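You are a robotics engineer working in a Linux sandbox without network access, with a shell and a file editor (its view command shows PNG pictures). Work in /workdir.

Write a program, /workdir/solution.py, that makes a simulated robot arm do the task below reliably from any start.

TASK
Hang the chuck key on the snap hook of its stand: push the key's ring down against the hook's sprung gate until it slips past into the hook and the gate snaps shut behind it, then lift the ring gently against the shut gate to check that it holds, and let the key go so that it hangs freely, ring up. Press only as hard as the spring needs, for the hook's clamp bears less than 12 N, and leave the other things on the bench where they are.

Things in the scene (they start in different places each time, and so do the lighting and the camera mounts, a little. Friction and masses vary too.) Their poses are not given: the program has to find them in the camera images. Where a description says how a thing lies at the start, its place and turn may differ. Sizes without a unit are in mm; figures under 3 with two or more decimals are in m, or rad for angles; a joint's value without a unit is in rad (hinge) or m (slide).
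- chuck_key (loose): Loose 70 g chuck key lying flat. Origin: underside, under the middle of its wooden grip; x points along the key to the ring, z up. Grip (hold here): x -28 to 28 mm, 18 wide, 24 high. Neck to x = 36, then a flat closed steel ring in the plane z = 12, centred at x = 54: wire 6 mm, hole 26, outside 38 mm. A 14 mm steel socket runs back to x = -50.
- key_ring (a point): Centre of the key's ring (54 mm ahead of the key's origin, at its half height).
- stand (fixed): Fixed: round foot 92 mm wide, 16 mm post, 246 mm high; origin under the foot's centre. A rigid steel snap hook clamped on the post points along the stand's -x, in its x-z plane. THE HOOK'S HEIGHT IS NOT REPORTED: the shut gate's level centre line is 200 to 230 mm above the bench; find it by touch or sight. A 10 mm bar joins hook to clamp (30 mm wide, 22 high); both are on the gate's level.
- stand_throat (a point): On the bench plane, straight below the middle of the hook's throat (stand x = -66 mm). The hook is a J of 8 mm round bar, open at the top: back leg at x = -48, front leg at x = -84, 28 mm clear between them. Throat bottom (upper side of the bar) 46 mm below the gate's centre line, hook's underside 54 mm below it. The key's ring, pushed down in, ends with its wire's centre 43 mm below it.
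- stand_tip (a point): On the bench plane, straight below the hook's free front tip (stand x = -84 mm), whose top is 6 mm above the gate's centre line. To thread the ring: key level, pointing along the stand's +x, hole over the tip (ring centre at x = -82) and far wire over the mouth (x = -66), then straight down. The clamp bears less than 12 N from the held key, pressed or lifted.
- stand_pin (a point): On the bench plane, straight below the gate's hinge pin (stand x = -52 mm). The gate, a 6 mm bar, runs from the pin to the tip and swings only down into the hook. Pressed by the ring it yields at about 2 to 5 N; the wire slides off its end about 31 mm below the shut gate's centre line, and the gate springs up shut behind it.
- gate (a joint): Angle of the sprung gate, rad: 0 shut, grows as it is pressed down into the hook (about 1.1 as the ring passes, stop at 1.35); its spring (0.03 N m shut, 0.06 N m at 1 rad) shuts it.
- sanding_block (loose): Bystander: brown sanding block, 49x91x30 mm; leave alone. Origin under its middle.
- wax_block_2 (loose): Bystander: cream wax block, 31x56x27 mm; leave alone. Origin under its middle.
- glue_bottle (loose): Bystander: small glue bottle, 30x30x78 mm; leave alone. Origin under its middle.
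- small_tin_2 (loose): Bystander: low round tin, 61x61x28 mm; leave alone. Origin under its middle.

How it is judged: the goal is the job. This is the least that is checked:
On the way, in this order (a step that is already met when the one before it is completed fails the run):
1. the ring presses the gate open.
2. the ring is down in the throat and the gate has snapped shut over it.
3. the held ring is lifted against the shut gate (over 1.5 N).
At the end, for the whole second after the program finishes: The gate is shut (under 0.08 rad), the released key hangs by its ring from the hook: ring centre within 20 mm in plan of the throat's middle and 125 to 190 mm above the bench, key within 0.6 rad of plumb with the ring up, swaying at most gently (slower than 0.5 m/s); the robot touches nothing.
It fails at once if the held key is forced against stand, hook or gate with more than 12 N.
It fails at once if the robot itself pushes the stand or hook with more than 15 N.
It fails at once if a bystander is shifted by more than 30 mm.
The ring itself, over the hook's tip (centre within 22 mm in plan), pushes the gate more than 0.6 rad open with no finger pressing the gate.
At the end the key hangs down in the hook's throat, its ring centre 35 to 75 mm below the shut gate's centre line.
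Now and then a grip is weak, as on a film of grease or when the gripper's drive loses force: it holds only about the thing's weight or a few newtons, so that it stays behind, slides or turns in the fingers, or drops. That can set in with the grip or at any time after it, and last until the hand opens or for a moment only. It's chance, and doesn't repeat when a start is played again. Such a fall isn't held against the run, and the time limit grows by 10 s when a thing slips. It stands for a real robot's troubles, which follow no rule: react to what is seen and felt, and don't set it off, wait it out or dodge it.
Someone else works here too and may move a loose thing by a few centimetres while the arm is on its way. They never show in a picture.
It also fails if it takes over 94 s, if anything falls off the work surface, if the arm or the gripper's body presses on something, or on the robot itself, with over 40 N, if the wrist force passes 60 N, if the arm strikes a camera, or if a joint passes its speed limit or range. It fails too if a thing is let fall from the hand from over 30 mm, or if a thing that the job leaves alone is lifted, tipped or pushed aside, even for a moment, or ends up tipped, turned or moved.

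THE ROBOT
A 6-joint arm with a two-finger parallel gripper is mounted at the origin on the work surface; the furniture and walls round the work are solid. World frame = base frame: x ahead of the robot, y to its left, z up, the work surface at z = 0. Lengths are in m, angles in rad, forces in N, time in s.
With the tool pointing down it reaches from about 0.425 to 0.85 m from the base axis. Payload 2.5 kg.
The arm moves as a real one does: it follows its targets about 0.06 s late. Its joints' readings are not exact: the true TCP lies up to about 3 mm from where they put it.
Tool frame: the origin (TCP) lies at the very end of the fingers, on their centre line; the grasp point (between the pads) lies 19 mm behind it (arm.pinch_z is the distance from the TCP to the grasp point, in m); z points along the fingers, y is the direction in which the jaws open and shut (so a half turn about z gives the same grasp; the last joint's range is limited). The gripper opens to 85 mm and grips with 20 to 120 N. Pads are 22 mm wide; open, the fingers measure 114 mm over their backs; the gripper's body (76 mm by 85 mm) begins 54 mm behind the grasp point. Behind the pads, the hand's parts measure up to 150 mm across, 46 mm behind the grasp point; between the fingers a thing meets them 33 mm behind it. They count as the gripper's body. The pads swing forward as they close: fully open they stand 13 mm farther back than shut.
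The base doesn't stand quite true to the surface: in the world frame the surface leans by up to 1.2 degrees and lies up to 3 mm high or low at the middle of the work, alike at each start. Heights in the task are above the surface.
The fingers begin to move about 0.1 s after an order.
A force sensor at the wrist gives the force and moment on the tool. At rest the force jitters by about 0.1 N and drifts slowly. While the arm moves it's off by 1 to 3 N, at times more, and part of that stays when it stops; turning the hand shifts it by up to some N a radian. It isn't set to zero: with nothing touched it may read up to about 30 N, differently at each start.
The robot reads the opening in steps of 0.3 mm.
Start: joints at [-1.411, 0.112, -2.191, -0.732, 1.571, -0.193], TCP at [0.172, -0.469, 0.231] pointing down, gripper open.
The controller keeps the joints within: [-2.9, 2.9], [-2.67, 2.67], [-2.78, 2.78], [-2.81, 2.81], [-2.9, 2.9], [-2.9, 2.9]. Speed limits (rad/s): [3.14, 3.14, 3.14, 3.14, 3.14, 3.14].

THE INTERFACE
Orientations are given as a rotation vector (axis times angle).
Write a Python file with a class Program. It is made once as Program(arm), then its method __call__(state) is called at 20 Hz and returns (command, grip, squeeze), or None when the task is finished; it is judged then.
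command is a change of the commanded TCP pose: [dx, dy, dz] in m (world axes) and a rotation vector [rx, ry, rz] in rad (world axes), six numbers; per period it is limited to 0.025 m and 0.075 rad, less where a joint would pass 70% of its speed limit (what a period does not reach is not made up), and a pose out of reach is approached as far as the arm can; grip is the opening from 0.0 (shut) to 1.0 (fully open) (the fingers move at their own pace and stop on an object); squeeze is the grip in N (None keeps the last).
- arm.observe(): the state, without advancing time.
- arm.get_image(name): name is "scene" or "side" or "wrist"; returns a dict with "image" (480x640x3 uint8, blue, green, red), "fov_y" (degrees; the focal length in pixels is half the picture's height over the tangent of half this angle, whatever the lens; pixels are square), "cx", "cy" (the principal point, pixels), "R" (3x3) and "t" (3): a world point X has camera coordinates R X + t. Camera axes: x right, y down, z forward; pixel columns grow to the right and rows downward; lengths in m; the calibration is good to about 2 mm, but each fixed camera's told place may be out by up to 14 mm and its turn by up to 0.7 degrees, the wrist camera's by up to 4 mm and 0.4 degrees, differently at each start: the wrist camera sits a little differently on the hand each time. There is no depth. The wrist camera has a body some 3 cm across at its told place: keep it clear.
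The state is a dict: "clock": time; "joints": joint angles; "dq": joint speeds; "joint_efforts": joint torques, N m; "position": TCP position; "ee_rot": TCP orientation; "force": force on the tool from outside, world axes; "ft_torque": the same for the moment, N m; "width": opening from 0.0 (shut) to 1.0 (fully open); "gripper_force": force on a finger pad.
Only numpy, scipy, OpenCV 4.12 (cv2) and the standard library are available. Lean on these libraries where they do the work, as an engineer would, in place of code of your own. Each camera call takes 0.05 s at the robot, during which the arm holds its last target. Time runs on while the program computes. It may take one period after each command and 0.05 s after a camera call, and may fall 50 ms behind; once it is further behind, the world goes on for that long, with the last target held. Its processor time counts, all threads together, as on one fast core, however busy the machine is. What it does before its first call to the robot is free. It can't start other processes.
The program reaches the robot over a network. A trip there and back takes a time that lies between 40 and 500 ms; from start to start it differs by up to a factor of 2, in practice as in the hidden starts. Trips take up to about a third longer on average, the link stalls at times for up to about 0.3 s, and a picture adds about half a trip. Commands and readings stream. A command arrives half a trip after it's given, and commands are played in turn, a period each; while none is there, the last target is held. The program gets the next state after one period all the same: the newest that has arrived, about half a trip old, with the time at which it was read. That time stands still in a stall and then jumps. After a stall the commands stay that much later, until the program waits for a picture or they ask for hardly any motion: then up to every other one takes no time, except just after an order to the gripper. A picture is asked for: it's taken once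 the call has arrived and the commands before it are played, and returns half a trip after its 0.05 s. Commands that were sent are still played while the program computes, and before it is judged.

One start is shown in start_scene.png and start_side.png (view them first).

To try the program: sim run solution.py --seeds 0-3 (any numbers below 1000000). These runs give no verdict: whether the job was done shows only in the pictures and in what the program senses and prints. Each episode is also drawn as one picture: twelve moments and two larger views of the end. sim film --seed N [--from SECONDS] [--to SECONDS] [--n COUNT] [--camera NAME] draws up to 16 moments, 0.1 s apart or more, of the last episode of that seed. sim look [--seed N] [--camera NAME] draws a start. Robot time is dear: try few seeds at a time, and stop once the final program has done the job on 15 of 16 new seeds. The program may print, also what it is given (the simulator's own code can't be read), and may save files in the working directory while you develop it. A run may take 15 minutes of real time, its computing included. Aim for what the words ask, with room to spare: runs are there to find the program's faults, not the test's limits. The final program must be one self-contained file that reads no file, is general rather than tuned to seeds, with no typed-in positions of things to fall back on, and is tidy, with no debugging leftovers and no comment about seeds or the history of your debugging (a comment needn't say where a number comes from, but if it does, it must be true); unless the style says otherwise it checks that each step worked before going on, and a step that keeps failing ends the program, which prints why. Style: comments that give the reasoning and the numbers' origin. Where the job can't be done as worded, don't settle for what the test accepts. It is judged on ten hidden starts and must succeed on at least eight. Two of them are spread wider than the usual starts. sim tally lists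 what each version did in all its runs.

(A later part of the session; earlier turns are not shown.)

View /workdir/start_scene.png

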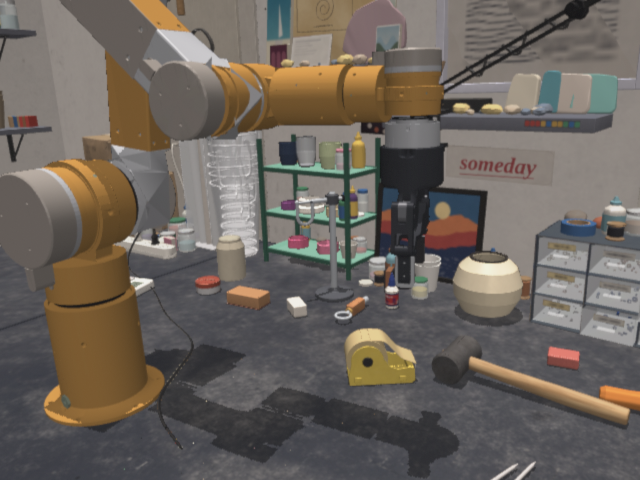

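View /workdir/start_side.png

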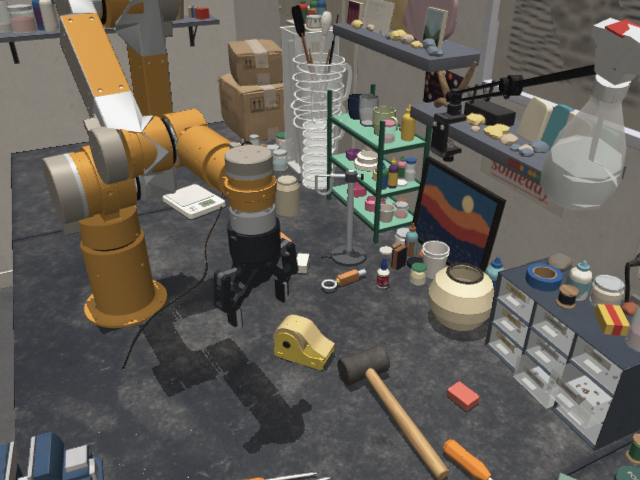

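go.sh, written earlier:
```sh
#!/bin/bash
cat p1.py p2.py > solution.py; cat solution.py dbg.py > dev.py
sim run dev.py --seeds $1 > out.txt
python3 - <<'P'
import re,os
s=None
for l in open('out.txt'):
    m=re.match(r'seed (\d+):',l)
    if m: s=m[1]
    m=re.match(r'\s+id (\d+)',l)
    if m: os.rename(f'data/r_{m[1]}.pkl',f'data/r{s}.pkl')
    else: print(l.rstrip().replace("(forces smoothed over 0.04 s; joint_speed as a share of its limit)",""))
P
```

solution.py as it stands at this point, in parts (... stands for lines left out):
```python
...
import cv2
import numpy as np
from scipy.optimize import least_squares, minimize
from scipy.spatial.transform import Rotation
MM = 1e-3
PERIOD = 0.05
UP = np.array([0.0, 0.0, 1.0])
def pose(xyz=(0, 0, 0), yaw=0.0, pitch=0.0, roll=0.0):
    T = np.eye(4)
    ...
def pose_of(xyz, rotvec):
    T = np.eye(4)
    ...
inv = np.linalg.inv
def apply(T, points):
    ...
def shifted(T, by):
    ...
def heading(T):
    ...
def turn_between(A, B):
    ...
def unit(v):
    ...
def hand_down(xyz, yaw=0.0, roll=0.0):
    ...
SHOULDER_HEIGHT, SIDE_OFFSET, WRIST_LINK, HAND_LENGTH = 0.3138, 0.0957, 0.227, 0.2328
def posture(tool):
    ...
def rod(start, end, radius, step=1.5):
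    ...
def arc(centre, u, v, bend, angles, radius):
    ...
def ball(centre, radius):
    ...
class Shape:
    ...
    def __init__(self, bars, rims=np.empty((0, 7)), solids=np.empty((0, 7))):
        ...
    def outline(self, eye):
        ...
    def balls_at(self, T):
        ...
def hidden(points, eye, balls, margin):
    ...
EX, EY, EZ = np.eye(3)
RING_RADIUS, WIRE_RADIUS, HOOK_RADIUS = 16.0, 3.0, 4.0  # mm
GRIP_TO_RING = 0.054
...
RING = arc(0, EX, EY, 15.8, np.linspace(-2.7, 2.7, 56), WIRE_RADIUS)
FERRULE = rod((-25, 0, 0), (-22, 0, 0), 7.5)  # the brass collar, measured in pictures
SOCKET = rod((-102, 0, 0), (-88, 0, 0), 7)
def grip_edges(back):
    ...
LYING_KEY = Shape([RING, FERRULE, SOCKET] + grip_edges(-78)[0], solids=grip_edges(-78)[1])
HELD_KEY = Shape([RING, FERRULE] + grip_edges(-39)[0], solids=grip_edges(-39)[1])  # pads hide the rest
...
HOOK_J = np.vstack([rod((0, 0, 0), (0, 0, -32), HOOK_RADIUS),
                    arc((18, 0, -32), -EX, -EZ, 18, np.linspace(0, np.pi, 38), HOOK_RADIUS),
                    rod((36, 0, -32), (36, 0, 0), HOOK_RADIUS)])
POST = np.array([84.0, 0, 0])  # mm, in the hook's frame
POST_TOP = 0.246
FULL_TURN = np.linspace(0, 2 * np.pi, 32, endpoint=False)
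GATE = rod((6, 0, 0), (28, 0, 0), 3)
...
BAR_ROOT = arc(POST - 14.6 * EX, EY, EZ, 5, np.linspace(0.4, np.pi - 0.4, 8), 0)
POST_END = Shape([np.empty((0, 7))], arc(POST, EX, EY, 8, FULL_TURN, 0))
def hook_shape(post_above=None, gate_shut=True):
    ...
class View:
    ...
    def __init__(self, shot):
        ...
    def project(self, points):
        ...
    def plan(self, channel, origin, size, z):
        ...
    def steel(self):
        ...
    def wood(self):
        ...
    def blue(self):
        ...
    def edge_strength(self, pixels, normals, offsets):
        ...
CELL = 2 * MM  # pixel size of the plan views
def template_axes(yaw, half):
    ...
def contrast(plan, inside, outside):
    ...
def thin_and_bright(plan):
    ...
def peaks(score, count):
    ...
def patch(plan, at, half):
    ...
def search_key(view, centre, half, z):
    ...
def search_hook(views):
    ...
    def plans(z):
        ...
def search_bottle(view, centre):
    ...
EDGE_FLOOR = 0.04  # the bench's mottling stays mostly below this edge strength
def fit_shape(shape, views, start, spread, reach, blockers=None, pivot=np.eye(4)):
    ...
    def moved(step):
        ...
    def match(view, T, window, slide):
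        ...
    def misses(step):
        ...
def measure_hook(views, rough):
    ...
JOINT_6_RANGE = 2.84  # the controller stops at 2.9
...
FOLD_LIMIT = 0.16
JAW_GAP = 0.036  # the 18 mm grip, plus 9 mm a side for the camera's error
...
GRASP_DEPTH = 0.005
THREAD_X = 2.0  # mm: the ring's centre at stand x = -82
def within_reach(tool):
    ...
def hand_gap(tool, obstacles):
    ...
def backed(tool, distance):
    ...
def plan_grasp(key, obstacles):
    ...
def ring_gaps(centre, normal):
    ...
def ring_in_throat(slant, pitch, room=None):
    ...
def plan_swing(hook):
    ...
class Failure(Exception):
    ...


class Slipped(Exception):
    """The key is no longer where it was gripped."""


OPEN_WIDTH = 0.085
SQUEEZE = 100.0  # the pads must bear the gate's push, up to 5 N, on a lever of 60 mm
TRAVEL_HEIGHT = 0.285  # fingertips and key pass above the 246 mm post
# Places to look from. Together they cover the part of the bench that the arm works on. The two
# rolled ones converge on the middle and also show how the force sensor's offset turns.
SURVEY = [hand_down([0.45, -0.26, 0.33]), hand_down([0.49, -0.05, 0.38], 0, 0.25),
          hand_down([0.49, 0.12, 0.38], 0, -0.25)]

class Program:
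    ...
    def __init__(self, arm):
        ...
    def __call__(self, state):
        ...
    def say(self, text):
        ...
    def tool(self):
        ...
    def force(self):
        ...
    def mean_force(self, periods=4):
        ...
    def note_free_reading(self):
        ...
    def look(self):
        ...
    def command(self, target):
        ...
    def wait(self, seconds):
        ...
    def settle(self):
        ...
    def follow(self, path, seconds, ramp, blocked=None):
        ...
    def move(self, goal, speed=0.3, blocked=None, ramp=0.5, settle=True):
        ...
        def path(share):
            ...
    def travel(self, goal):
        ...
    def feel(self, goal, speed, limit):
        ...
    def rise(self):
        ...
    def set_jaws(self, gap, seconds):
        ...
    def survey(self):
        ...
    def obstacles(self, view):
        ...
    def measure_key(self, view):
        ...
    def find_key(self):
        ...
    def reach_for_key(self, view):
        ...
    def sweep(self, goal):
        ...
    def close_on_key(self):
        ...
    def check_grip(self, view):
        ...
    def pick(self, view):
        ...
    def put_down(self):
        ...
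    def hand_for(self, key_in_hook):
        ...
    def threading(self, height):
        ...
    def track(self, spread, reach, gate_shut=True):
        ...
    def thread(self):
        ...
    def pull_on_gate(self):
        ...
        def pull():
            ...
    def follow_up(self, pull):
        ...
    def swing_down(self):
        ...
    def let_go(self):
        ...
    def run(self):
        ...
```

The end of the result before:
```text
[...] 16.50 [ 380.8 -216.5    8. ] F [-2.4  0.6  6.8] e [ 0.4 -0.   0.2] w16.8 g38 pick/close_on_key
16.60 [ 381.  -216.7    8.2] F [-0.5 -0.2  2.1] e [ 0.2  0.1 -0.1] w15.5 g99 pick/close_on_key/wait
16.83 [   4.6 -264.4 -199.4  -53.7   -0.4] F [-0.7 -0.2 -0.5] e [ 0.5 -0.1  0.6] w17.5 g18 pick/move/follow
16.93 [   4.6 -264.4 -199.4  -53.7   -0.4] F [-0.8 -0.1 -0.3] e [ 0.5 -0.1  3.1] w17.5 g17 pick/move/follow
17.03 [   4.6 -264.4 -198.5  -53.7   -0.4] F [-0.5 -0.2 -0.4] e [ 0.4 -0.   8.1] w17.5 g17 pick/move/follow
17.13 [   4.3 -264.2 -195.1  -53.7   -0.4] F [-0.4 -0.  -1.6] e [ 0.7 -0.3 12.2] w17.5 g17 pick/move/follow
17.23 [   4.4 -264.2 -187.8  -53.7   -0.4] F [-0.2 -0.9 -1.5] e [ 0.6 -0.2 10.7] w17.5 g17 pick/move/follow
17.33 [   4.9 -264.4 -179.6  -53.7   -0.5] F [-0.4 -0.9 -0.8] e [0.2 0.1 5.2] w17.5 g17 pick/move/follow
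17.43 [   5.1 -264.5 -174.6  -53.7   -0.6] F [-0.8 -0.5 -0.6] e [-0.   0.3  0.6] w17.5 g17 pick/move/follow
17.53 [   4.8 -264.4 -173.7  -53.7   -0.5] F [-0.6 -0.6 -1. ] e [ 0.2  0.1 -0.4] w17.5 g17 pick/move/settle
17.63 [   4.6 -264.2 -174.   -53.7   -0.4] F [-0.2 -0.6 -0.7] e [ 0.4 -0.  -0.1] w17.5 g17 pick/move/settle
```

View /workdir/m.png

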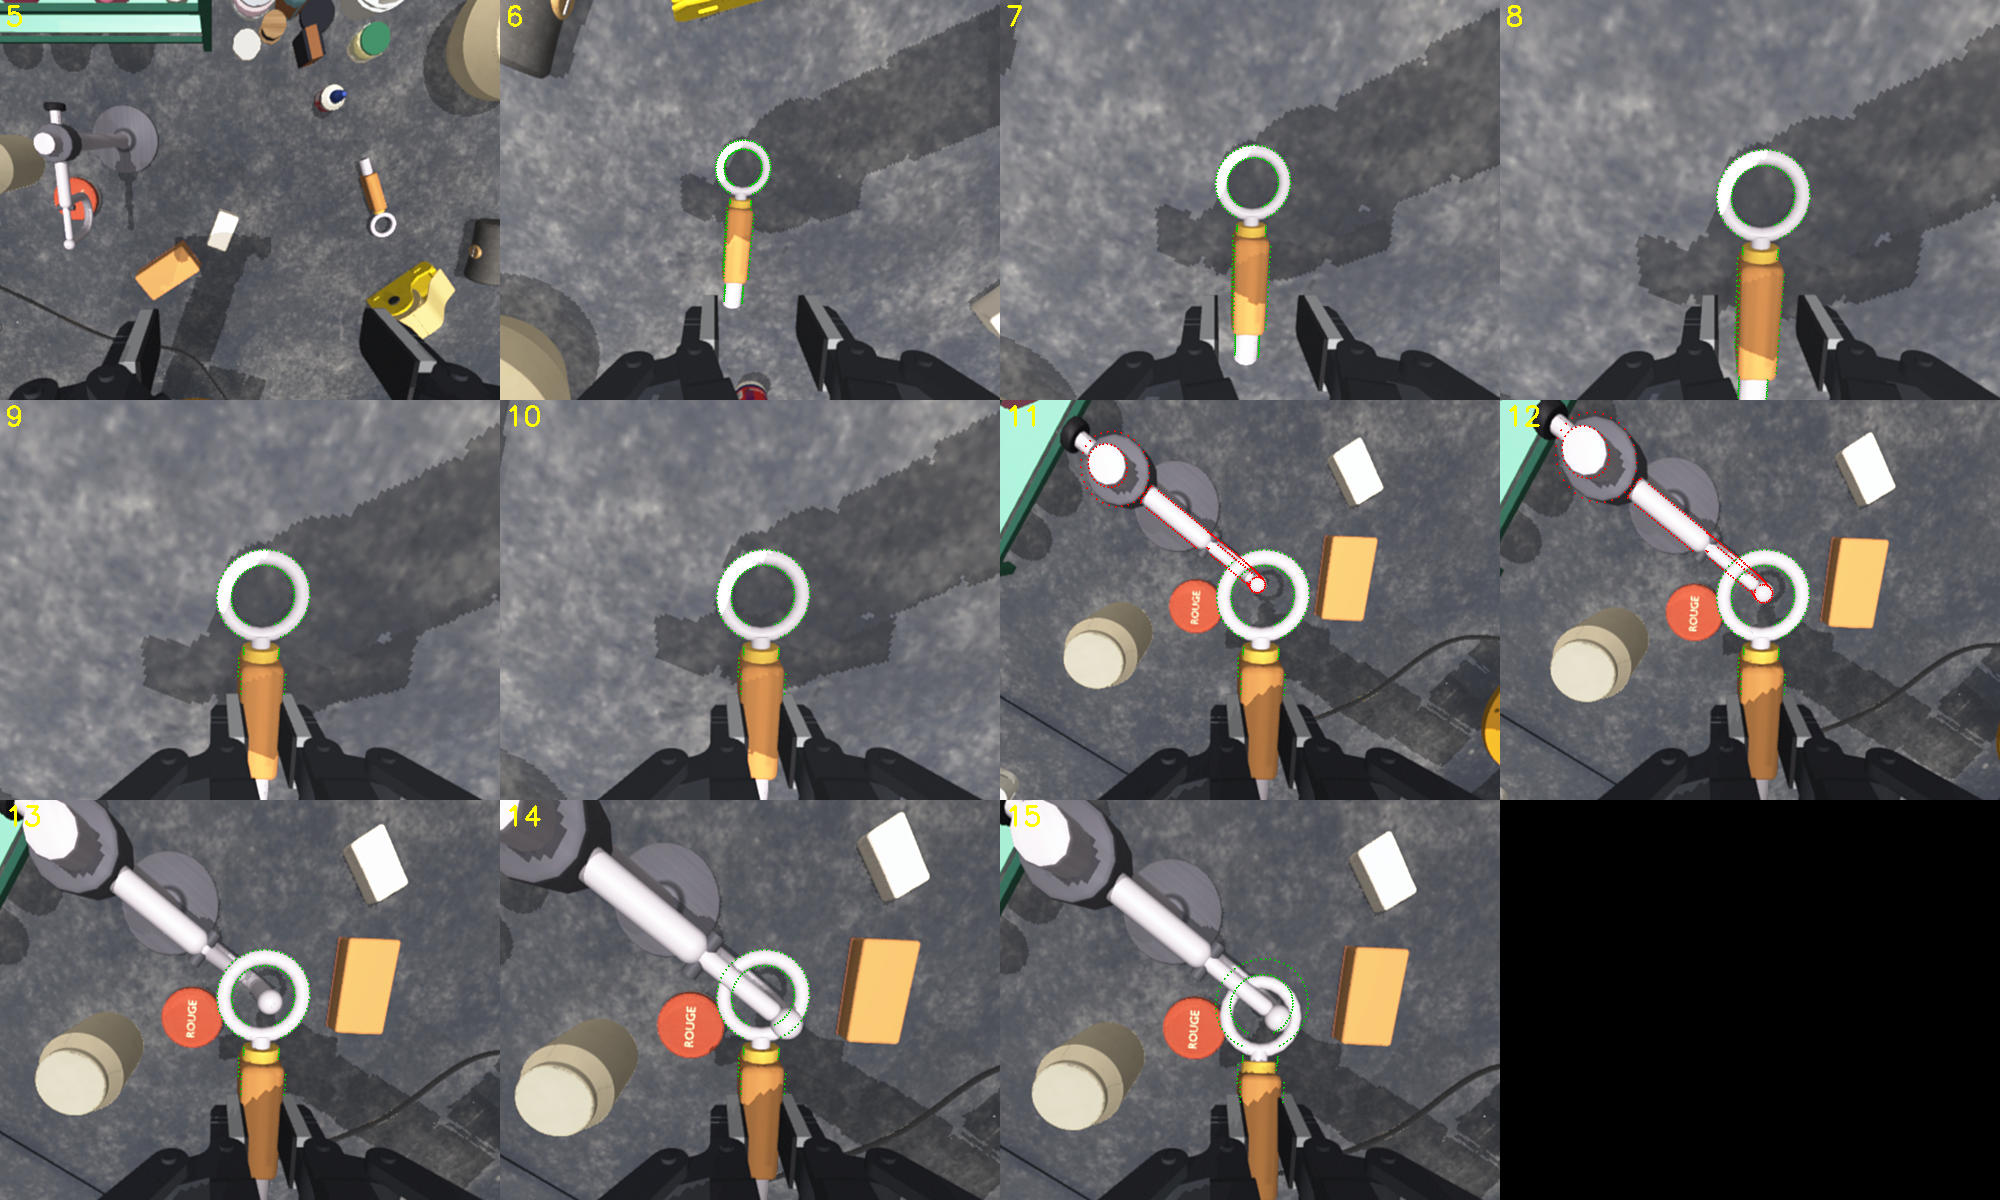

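```bash
cd /workdir; for s in 1 2 4 5; do python3 an.py $s fits | grep held | sed -n '2p;6p;7p'; done; python3 an.py 6 29.5 30.0; python3 an.py 1 28.5 31 2; python3 - <<'E'
import pickle,numpy as np
np.set_printoptions(precision=2,suppress=True)
for s in (1,6):
    L=pickle.load(open(f'data/r{s}.pkl','rb'))['st']
    for r in L:
        if 29.4<r[0]['clock']<30.1: print(r[0]['clock'],r[0]['dq'],r[0]['ft_torque'])
E
sim film --seed 6 --from 29.4 --to 30.1 --n 6 --camera wrist
```

View /workdir/pics/part_6_0.png

```text
 16.7 v10 held  q=0.76 [ 54.5  -2.7  -3.8   0.2   0.6 180. ] d [-0.1  0.1 -0.1] [-114.2 -343.1 -182.5 -129.4   -0.7    9.3]
 26.7 v14 held  q=0.69 [ 54.4  -2.7  -2.7   0.2  -0.6 179.9] d [-0.2 -0.2 -1.2] [  1.8  -0.1 -38.9  45.    1.3  -0.1]
 35.6 v15 held  q=0.24 [ 52.4  -3.2  -3.3   0.1  -0.1 180. ] d [-1.2 -1.7  0.6] [  0.7  -1.2 -24.7  45.1  -0.8  -0.3]
 17.7 v11 held  q=0.69 [ 54.1   1.   -1.1   0.7  -0.3 180. ] d [-0.1  0.1 -0.1] [  61.5 -255.6 -165.6  -51.6   -0.1   17.7]
 27.1 v15 held  q=0.58 [ 54.6   1.5   1.3   1.   -2.8 180. ] d [-0.1  0.  -1.6] [  2.    0.3 -39.5  48.    1.6  -0. ]
 31.9 v16 held  q=0.59 [ 54.6   1.5   0.9   1.1  -2.3 179.9] d [ 0.  -0.   0.4] [  0.7   0.3 -31.5  47.9  -0.5  -0. ]
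 16.5 v10 held  q=0.82 [ 54.4  -1.5  -4.8  -0.4  -0.4 180. ] d [-0.1  0.1 -0.2] [ -13.9 -254.6 -184.6   65.6    0.2   -1.4]
 25.1 v14 held  q=0.84 [ 54.3  -1.5  -4.1  -0.3  -1.2 179.9] d [-0.   0.  -0.3] [  2.3  -0.1 -37.9  42.    0.3  -0.1]
 30.5 v15 held  q=0.86 [ 54.3  -1.5  -4.1  -0.3  -1.2 179.9] d [-0. -0. -0.] [  0.9  -0.  -31.7  42.   -0.   -0.1]
 16.6 v10 held  q=0.76 [ 54.3   0.   -6.3  -0.3   0.1 180. ] d [ 0.   0.1 -0. ] [ -57.3 -340.3 -171.1  -87.9   -0.6    0.4]
 25.7 v14 held  q=0.68 [  54.2    0.2   -5.5   -0.    -0.4 -180. ] d [0.  0.1 0. ] [  2.    0.  -37.8 -51.1  -0.1   0. ]
 31.0 v15 held  q=0.68 [  54.2    0.2   -5.4    0.    -0.5 -180. ] d [ 0.  -0.  -0.2] [  0.5  -0.1 -32.  -51.    0.1   0. ]
29.51 [  1.8   0.2  -8.2 -51.   -0. ] F [0. 0. 0.] e [ 0.2 -0.2  0.1] w15.2 g98 pull_on_gate/follow_up/follow
29.56 [  1.8   0.2  -8.1 -51.   -0. ] F [ 0.4  0.1 -0.2] e [ 0.2 -0.2  0.1] w15.2 g98 pull_on_gate/follow_up/follow
29.62 [  1.8   0.2  -8.  -51.   -0. ] F [ 0.5 -0.2 -0.6] e [ 0.2 -0.2  0.1] w15.2 g98 pull_on_gate/follow_up/follow
29.66 [  1.8   0.2  -7.9 -51.   -0. ] F [ 0.6 -0.  -0.4] e [ 0.2 -0.2  0.1] w15.2 g98 pull_on_gate/follow_up/follow
29.71 [  1.8   0.2  -7.8 -51.   -0. ] F [ 0.4 -0.1 -0.2] e [ 0.2 -0.2  0.1] w15.2 g99 pull_on_gate/follow_up/follow
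29.76 [  2.3  -1.7  -7.  -51.   -0.4] F [ 7.4 -9.4 -2.7] e [-0.3  1.7 -0.1] w15.0 g98 pull_on_gate/follow_up/follow
29.81 [  2.9  -1.8  -6.4 -51.   -0.5] F [ 5.5 -6.2 -1.6] e [-0.9  1.8 -0.6] w15.0 g97 pull_on_gate/follow_up/follow
29.86 [  3.   -1.8  -6.2 -51.   -0.4] F [ 3.1 -5.2  0.2] e [-1.   1.8 -0.8] w15.0 g97 pull_on_gate/follow_up/follow
29.91 [  2.9  -1.7  -6.1 -51.   -0.5] F [ 4.8 -4.9 -0.8] e [-0.9  1.8 -0.7] w15.0 g97 pull_on_gate/follow_up/follow
29.96 [  2.9  -1.8  -6.  -51.   -0.5] F [ 5.  -5.1 -1. ] e [-0.9  1.8 -0.7] w15.0 g97 pull_on_gate/follow_up/follow
28.54 [ 2.1  0.  -9.5 45.  -0. ] F [0. 0. 0.] e [-0.1 -0.  -0.4] w15.5 g96 pull_on_gate/follow_up/follow
28.64 [ 2.   0.  -9.5 45.  -0. ] F [ 0.3  0.  -0.2] e [-0.  -0.1 -0.2] w15.5 g96 pull_on_gate/follow_up/follow
28.74 [ 2.   0.1 -9.6 45.  -0. ] F [-0.1  0.5 -0. ] e [ 0.  -0.1  0. ] w15.5 g96 pull_on_gate/follow_up/follow
28.84 [ 1.9  0.1 -9.7 45.   0. ] F [ 0.1  0.3 -0. ] e [ 0.1 -0.1  0.3] w15.5 g96 pull_on_gate/follow_up/follow
28.94 [ 2.   0.1 -9.4 45.   0. ] F [ 0.2  0.5 -0. ] e [ 0.1 -0.1  0.3] w15.5 g96 pull_on_gate/follow_up/follow
29.04 [ 2.   0.1 -9.1 45.  -0. ] F [ 0.3  0.7 -0.1] e [-0.  -0.1  0.1] w15.5 g96 pull_on_gate/follow_up/follow
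29.14 [ 2.   0.  -8.8 45.  -0. ] F [ 0.2  0.8 -0.2] e [-0. -0.  0.] w15.5 g96 pull_on_gate/follow_up/follow
29.24 [ 2.   0.1 -8.5 45.  -0. ] F [ 0.1  1.1 -0.3] e [-0.  -0.1 -0. ] w15.5 g96 pull_on_gate/follow_up/follow
29.34 [ 2.   0.1 -8.3 45.  -0. ] F [-0.3  0.6 -0.2] e [-0.  -0.1 -0. ] w15.5 g96 pull_on_gate/follow_up/follow
29.44 [ 2.   0.1 -8.1 45.  -0. ] F [-0.2  0.8 -0.1] e [-0.  -0.  -0.1] w15.5 g96 pull_on_gate/follow_up/follow
29.54 [ 2.3  0.4 -7.8 45.  -0.1] F [ 0.8  3.1 -0.6] e [-0.1 -0.5 -0. ] w14.5 g98 pull_on_gate/follow_up/follow
29.64 [ 2.1  0.3 -7.6 45.  -0.1] F [ 0.   0.8 -0.1] e [-0.1 -0.3 -0.1] w14.2 g96 pull_on_gate/follow_up/follow
29.74 [ 2.1  0.2 -7.4 45.  -0. ] F [-0.3  0.5 -0.1] e [-0.1 -0.2 -0.1] w14.2 g96 pull_on_gate/follow_up/follow
29.84 [ 2.1  0.2 -7.2 45.  -0. ] F [-0.2  0.2 -0.1] e [-0.1 -0.2 -0.1] w14.2 g96 pull_on_gate/follow_up/follow
29.94 [ 2.1  0.2 -7.  45.  -0. ] F [-0.1  0.6  0. ] e [-0.1 -0.2 -0.1] w14.2 g96 pull_on_gate/follow_up/follow
30.04 [ 2.1  0.2 -6.9 45.  -0. ] F [-0.   0.4  0.1] e [-0.1 -0.1 -0.1] w14.2 g96 pull_on_gate/follow_up/follow
30.14 [ 2.1  0.1 -6.7 45.  -0. ] F [-0.5  0.5  0. ] e [-0.1 -0.1 -0.1] w14.2 g96 pull_on_gate/follow_up/follow
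30.24 [ 2.   0.1 -6.5 45.  -0. ] F [-0.3  1.  -0.2] e [-0.1 -0.1 -0.1] w14.2 g96 pull_on_gate/follow_up/follow
30.34 [ 2.   0.1 -6.3 45.  -0. ] F [-0.3  0.9 -0.2] e [-0.1 -0.1 -0.1] w14.2 g96 pull_on_gate/follow_up/follow
30.44 [ 2.   0.1 -6.1 45.  -0. ] F [0.2 0.9 0.1] e [-0.1 -0.1 -0.1] w14.2 g96 pull_on_gate/follow_up/follow
30.54 [ 2.   0.1 -5.9 45.  -0. ] F [ 0.   0.9 -0. ] e [-0.1 -0.1 -0.1] w14.2 g96 pull_on_gate/follow_up/follow
30.64 [ 2.   0.1 -5.7 45.  -0. ] F [-0.2  0.9  0. ] e [-0.1 -0.1 -0.1] w14.2 g96 pull_on_gate/follow_up/follow
30.74 [ 2.   0.1 -5.5 45.  -0. ] F [-0.3  1.1 -0.1] e [-0.1 -0.1 -0.1] w14.2 g96 pull_on_gate/follow_up/follow
30.84 [ 2.   0.1 -5.3 45.  -0. ] F [ 0.1  1.  -0.1] e [-0.1 -0.  -0.1] w14.2 g96 pull_on_gate/follow_up/follow
30.94 [ 2.   0.1 -5.1 45.  -0. ] F [ 0.   0.9 -0.4] e [-0.1 -0.  -0.1] w14.2 g96 pull_on_gate/follow_up/follow
29.4417 [-0.   -0.01  0.    0.01 -0.01  0.18] [-0.01  0.05  0.07]
29.4917 [-0.   -0.01  0.01  0.    0.14 -1.72] [-0.01 -0.63 -0.04]
29.5417 [ 0.04  0.    0.01  0.01 -0.23  0.35] [ 0.26 -0.15 -0.1 ]
29.5917 [ 0.   -0.    0.01  0.01  0.02 -0.  ] [-0.24  0.08  0.07]
29.6417 [-0.   -0.01  0.    0.01  0.02  0.  ] [0.02 0.04 0.07]
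29.6917 [ 0.   -0.    0.01  0.01 -0.01  0.  ] [-0.01  0.01  0.07]
29.7417 [ 0.   -0.01  0.    0.01  0.   -0.  ] [-0.01  0.03  0.08]
29.7917 [-0.   -0.01  0.    0.01 -0.   -0.  ] [0.01 0.03 0.07]
29.8417 [-0.   -0.01  0.    0.01 -0.   -0.  ] [-0.01  0.03  0.08]
29.8917 [-0.   -0.    0.01  0.01 -0.   -0.  ] [-0.03  0.04  0.07]
29.9417 [ 0.   -0.01  0.    0.01 -0.    0.  ] [-0.01  0.03  0.07]
29.9917 [-0.   -0.01  0.01  0.01 -0.   -0.  ] [-0.02  0.03  0.06]
30.0417 [ 0.   -0.01  0.    0.01 -0.    0.  ] [-0.02  0.04  0.06]
30.0917 [ 0.   -0.01  0.    0.01  0.    0.  ] [-0.02  0.02  0.07]
29.4167 [ 0.   -0.01  0.    0.01  0.   -0.  ] [ 0.26  0.2  -0.31]
29.4667 [-0.   -0.01  0.    0.01 -0.    0.  ] [ 0.26  0.2  -0.31]
29.5083 [ 0.   -0.01  0.    0.01  0.   -0.  ] [ 0.28  0.2  -0.31]
29.5583 [ 0.   -0.01  0.    0.01  0.    0.  ] [ 0.28  0.18 -0.31]
29.6167 [-0.   -0.01  0.    0.01 -0.   -0.  ] [ 0.28  0.19 -0.31]
29.6583 [ 0.   -0.01  0.    0.01  0.   -0.  ] [ 0.27  0.17 -0.3 ]
29.7083 [ 0.   -0.01  0.01  0.01 -0.05  0.62] [ 0.26  0.21 -0.34]
29.7583 [-0.07 -0.01  0.02 -0.02 -0.04 -0.  ] [-1.36 -1.37 -0.18]
29.8083 [ 0.03 -0.01 -0.    0.01 -0.04 -0.01] [-1.08 -0.96 -0.29]
29.8583 [ 0.   -0.    0.01  0.01 -0.01  0.  ] [-0.83 -0.45 -0.33]
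29.9083 [-0.01 -0.01  0.01  0.01  0.01  0.  ] [-0.89 -0.88 -0.25]
29.9583 [ 0.   -0.01  0.    0.01 -0.   -0.  ] [-0.89 -0.86 -0.27]
30.0167 [-0.   -0.01  0.    0.01 -0.    0.  ] [-0.9  -0.84 -0.28]
30.0583 [-0.   -0.    0.    0.01  0.    0.  ] [-0.92 -0.85 -0.27]
picture: /workdir/pics/part_1_6.png
```

```text
The path /workdir/pics/part_6_0.png does not exist. Please provide a valid path.
```

View /workdir/pics/part_1_6.png

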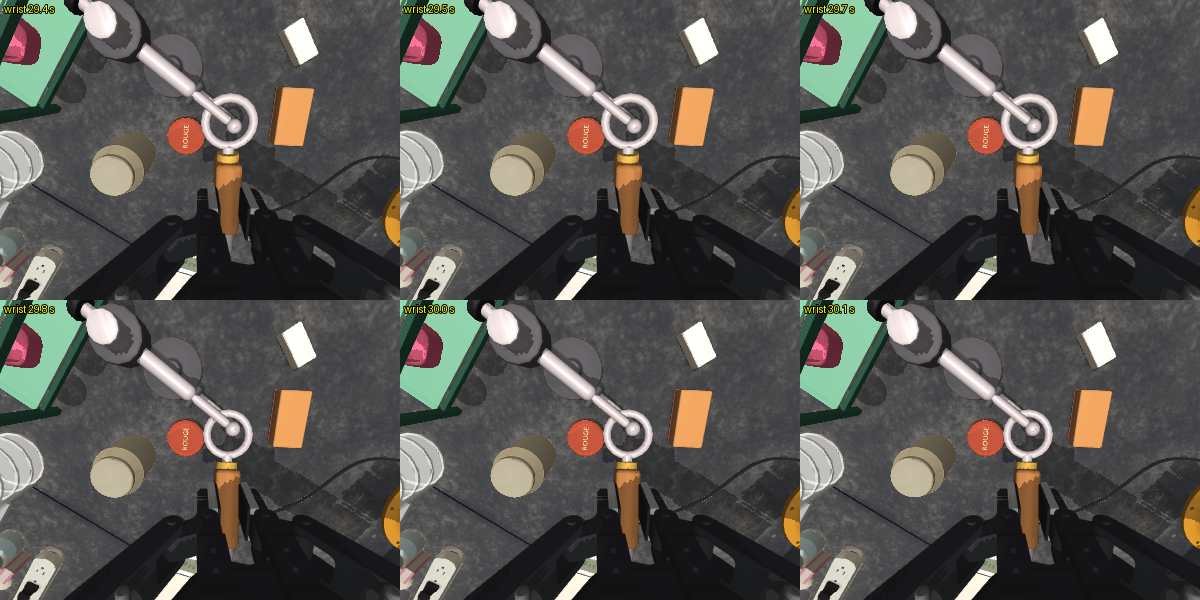

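```bash
cd /workdir; grep -n "^RING" p1.py; ./go.sh 1,6 | grep -v drawn
```

```text
138:RING_RADIUS, WIRE_RADIUS, HOOK_RADIUS = 16.0, 3.0, 4.0  # mm
142:RING = arc(0, EX, EY, 15.8, np.linspace(-2.7, 2.7, 56), WIRE_RADIUS)
seed 1: ran (37.5 s, 0.79 s of it while the program computed)
  peaks : {'wrist_N': 7.33, 'joint_speed': 0.63}
  printed:
    [  8.6 s] hook at [0.458 0.079 0.222], heading 0.41 (support 0.60); slant 45, swing 60 degrees
    [ 34.0 s] lifted against the gate with -0.1 N, ring at 0.5 mm
    [ 36.1 s] stopped: it has moved far in the fingers
seed 6: ran (47.44 s, 0.68 s of it while the program computed)
  peaks : {'wrist_N': 5.39, 'joint_speed': 0.36}
  printed:
    [  8.6 s] hook at [0.456 0.095 0.22 ], heading -0.02 (support 0.55); slant -51, swing 58 degrees
    [ 30.8 s] lifted against the gate with 3.8 N, ring at -6.7 mm
2 run
```

```bash
cd /workdir; python3 an.py 1 28.9 29.9;  sed -i 's/^SQUEEZE = 100.0/SQUEEZE = 55.0/' p2.py; ./go.sh 1 | grep -v drawn; python3 an.py 1 fits | grep held; python3 an.py 1 28.4 30.9 2
```

```text
28.90 [ 2.   0.1 -9.6 45.   0. ] F [0. 0. 0.] e [ 0.  -0.   0.2] w15.5 g96 pull_on_gate/follow_up/follow
28.95 [ 2.   0.  -9.5 45.   0. ] F [-0.  -0.1 -0.1] e [ 0.  -0.   0.3] w15.5 g96 pull_on_gate/follow_up/follow
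29.00 [ 2.   0.1 -9.4 45.  -0. ] F [0.2 0.1 0.3] e [ 0.  -0.   0.2] w15.5 g96 pull_on_gate/follow_up/follow
29.05 [ 2.   0.  -9.2 45.  -0. ] F [ 0.3 -0.  -0.1] e [-0.  -0.   0.1] w15.5 g96 pull_on_gate/follow_up/follow
29.10 [ 2.  0. -9. 45. -0.] F [ 0.   0.2 -0.2] e [-0.  -0.   0.1] w15.5 g96 pull_on_gate/follow_up/follow
29.15 [ 2.   0.  -8.8 45.  -0. ] F [ 0.3  0.2 -0.1] e [-0.1 -0.  -0. ] w15.5 g96 pull_on_gate/follow_up/follow
29.20 [ 2.   0.  -8.7 45.  -0. ] F [0.1 0.  0.2] e [-0.1 -0.  -0. ] w15.5 g96 pull_on_gate/follow_up/follow
29.25 [ 2.   0.  -8.6 45.  -0. ] F [-0.   0.1  0. ] e [-0.1 -0.  -0.1] w15.5 g96 pull_on_gate/follow_up/follow
29.30 [ 1.9 -0.1 -8.5 45.   0. ] F [-0.5 -1.4 -2.4] e [-0.   0.2 -0.1] w15.0 g99 pull_on_gate/follow_up/follow
29.35 [ 1.7  0.4 -8.8 45.  -0. ] F [-3.6  0.2  0.1] e [ 0.3 -0.2  0.4] w14.7 g102 pull_on_gate/follow_up/follow
29.40 [ 2.   0.1 -8.2 45.  -0. ] F [-0.3  0.6  0.1] e [-0.1 -0.1 -0.1] w14.7 g95 pull_on_gate/follow_up/follow
29.45 [ 2.2  0.  -7.9 45.  -0. ] F [-0.1 -0.3  0.4] e [-0.3 -0.1 -0.3] w14.5 g95 pull_on_gate/follow_up/follow
29.50 [ 2.2 -0.  -7.8 45.  -0. ] F [-0.1 -0.1  0.3] e [-0.2 -0.1 -0.3] w14.5 g95 pull_on_gate/follow_up/follow
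29.55 [ 2.1  0.1 -7.8 45.  -0. ] F [-0.1  0.1  0.5] e [-0.1 -0.1 -0.2] w14.5 g95 pull_on_gate/follow_up/follow
29.60 [ 2.1  0.1 -7.8 45.  -0. ] F [ 0.1 -0.2  0.5] e [-0.1 -0.1 -0.2] w14.5 g95 pull_on_gate/follow_up/follow
29.65 [ 2.1  0.1 -7.7 45.  -0. ] F [-0.1 -0.2  0.3] e [-0.1 -0.1 -0.2] w14.5 g95 pull_on_gate/follow_up/follow
29.70 [ 2.1  0.1 -7.6 45.  -0. ] F [-0.  -0.1  0.2] e [-0.1 -0.1 -0.2] w14.5 g95 pull_on_gate/follow_up/follow
29.75 [ 2.1  0.1 -7.5 45.  -0. ] F [-0.1 -0.3  0.5] e [-0.1 -0.1 -0.2] w14.5 g95 pull_on_gate/follow_up/follow
29.80 [ 2.1  0.1 -7.4 45.  -0. ] F [-0.3 -0.4  0.2] e [-0.1 -0.1 -0.2] w14.5 g95 pull_on_gate/follow_up/follow
29.85 [ 2.1  0.1 -7.3 45.  -0. ] F [ 0.  -0.3  0.2] e [-0.1 -0.1 -0.1] w14.5 g95 pull_on_gate/follow_up/follow
29.90 [ 2.1  0.1 -7.2 45.  -0. ] F [-0.1 -0.2  0.1] e [-0.1 -0.1 -0.1] w14.5 g95 pull_on_gate/follow_up/follow
seed 1: ran (47.29 s, 0.58 s of it while the program computed)
  peaks : {'wrist_N': 4.44, 'joint_speed': 0.51}
  printed:
    [  8.5 s] hook at [0.458 0.079 0.222], heading 0.41 (support 0.57); slant 45, swing 60 degrees
    [ 30.8 s] lifted against the gate with 3.7 N, ring at -6.1 mm
1 run
 15.6 v9 held  q=0.88 [ 54.5  -2.8  -4.    0.3   0.7 180. ] d [ 2.5 -1.1  1. ] [-110.7 -346.  -207.3 -129.5   -0.7    9.4]
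 16.6 v10 held  q=0.77 [ 54.4  -2.8  -4.    0.3   0.6 180. ] d [-0.   0.1  0. ] [-114.  -343.1 -182.6 -129.5   -0.7    9.4]
 21.6 v11 held  q=0.62 [ 54.3  -2.7  -3.1   0.3  -0.3 180. ] d [-0.  -0.1 -0.9] [ 1.6  0.1 38.5 45.   1.  -0. ]
 22.6 v12 held  q=0.67 [ 54.6  -2.6  -3.6   0.3   0.1 180. ] d [0.3 0.2 0.5] [ 2.5  0.1 15.9 45.  -0.4 -0.1]
 24.4 v13 held  q=0.66 [ 54.6  -2.5  -4.4   0.3   0.9 180. ] d [ 0.1 -0.   0.8] [ 1.9  0.  -7.1 45.  -0.7 -0. ]
 26.7 v14 held  q=0.76 [ 54.3  -2.7  -2.9   0.3  -0.7 180. ] d [-0.3 -0.2 -1.5] [  1.7  -0.  -39.2  45.    1.6  -0.1]
 32.1 v15 held  q=0.66 [ 54.3  -2.7  -3.1   0.3  -0.5 179.9] d [-0.  -0.   0.3] [  0.6   0.  -31.4  45.   -0.3  -0.1]
 33.7 v16 held  q=0.55 [ 54.4  -2.7  -3.3   0.3  -0.3 179.9] d [ 0.1 -0.   0.2] [  1.   -0.1 -34.5  45.  -15.2  -0.1]
 35.4 v17 held  q=0.61 [ 54.4  -2.7  -2.8   0.3  -0.8 179.9] d [ 0.1  0.3 -0.5] [  2.1   0.2 -38.7  45.  -29.5  -0.1]
 37.1 v18 held  q=0.58 [ 54.2  -2.5  -2.5   0.3  -1.1 179.9] d [ 0.1  0.  -0.4] [  4.   -0.1 -42.   45.  -44.7  -0.1]
 38.7 v19 held  q=0.73 [ 54.2  -2.6  -2.8   0.3  -0.9 179.9] d [-0.1 -0.2  0.1] [  6.8  -0.1 -45.   45.1 -60.3  -0.1]
28.42 [ 2.   0.  -9.5 45.  -0. ] F [0. 0. 0.] e [-0.  -0.1 -0.5] w17.0 g52 pull_on_gate/mean_force
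28.52 [ 2.   0.  -9.5 45.  -0. ] F [ 0.  -0.2  0.3] e [-0.  -0.  -0.3] w17.0 g52 pull_on_gate/follow_up/follow
28.62 [ 2.1  0.  -9.5 45.  -0. ] F [-0.   0.1  0.1] e [-0.1 -0.  -0.1] w17.0 g52 pull_on_gate/follow_up/follow
28.72 [ 2.   0.1 -9.6 45.  -0. ] F [-0.2  0.   0. ] e [ 0.1 -0.1  0.2] w17.0 g52 pull_on_gate/follow_up/follow
28.82 [ 2.   0.1 -9.6 45.   0. ] F [-0.1  0.1 -0.2] e [ 0.1 -0.1  0.3] w17.0 g52 pull_on_gate/follow_up/follow
28.92 [ 2.   0.1 -9.2 45.  -0. ] F [-0.2  0.2 -0.2] e [ 0.  -0.1  0.2] w17.0 g52 pull_on_gate/follow_up/follow
29.02 [ 2.   0.  -8.9 45.  -0. ] F [ 0.1  0.4 -0.1] e [-0.  -0.   0.1] w17.0 g52 pull_on_gate/follow_up/follow
29.12 [ 2.   0.  -8.6 45.  -0. ] F [ 0.1  0.7 -0.2] e [-0. -0. -0.] w17.0 g52 pull_on_gate/follow_up/follow
29.22 [ 2.   0.  -8.4 45.  -0. ] F [-0.2  0.6 -0.1] e [-0.1 -0.1 -0. ] w17.0 g52 pull_on_gate/follow_up/follow
29.32 [ 2.   0.1 -8.2 45.  -0. ] F [-0.2  0.3 -0. ] e [-0.1 -0.1 -0.1] w17.0 g52 pull_on_gate/follow_up/follow
29.42 [ 2.  0. -8. 45. -0.] F [-0.3  0.6 -0.1] e [-0.  -0.  -0.1] w17.0 g52 pull_on_gate/follow_up/follow
29.52 [ 2.   0.1 -7.9 45.  -0. ] F [-0.3  0.4 -0.2] e [ 0. -0.  0.] w17.0 g52 pull_on_gate/follow_up/follow
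29.62 [ 1.9  0.1 -7.7 45.   0. ] F [-0.2  0.2 -0.5] e [ 0.1 -0.   0. ] w17.0 g52 pull_on_gate/follow_up/follow
29.72 [ 1.9  0.1 -7.5 45.   0. ] F [-0.1  0.2 -0.6] e [ 0.1 -0.   0.1] w17.0 g52 pull_on_gate/follow_up/follow
29.82 [ 1.9  0.1 -7.4 45.   0. ] F [-0.2  0.1 -1.4] e [ 0.1 -0.   0.1] w17.0 g52 pull_on_gate/follow_up/follow
29.92 [ 1.9  0.1 -7.2 45.   0. ] F [ 0.1 -0.1 -1.3] e [0.1 0.  0.1] w17.0 g52 pull_on_gate/follow_up/follow
30.02 [ 1.9  0.1 -7.  45.   0. ] F [ 0.1 -0.  -2.1] e [ 0.1 -0.   0.1] w17.0 g52 pull_on_gate/follow_up/follow
30.12 [ 1.9  0.1 -6.8 45.   0. ] F [-0.   0.  -2.1] e [ 0.1 -0.   0.1] w17.0 g52 pull_on_gate/follow_up/follow
30.22 [ 1.8  0.1 -6.6 45.   0. ] F [ 0.3  0.3 -2.5] e [0.1 0.  0.1] w17.0 g52 pull_on_gate/follow_up/follow
30.32 [ 1.8  0.1 -6.4 45.   0. ] F [ 0.2  0.2 -2.8] e [0.1 0.  0.2] w17.0 g52 pull_on_gate/follow_up/follow
30.42 [ 1.8  0.1 -6.2 45.   0. ] F [ 0.7  0.4 -3.5] e [ 0.1  0.  -0. ] w17.0 g52 pull_on_gate/mean_force
30.52 [ 1.8  0.1 -6.1 45.   0. ] F [ 0.7  0.3 -3.7] e [ 0.1  0.  -0.2] w17.0 g52 pull_on_gate/mean_force
30.62 [ 1.8  0.1 -6.1 45.   0. ] F [ 0.7  0.2 -3.4] e [ 0.1  0.  -0.2] w17.0 g52 pull_on_gate/mean_force
30.72 [ 1.9  0.1 -6.1 45.   0. ] F [ 0.7  0.4 -3.6] e [ 0.1  0.  -0.2] w17.0 g52 pull_on_gate/mean_force
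30.82 [ 1.9  0.1 -6.1 45.   0. ] F [ 0.4  0.1 -3.7] e [ 0.1  0.  -0.2] w17.0 g52 swing_down/feel/mean_force
```

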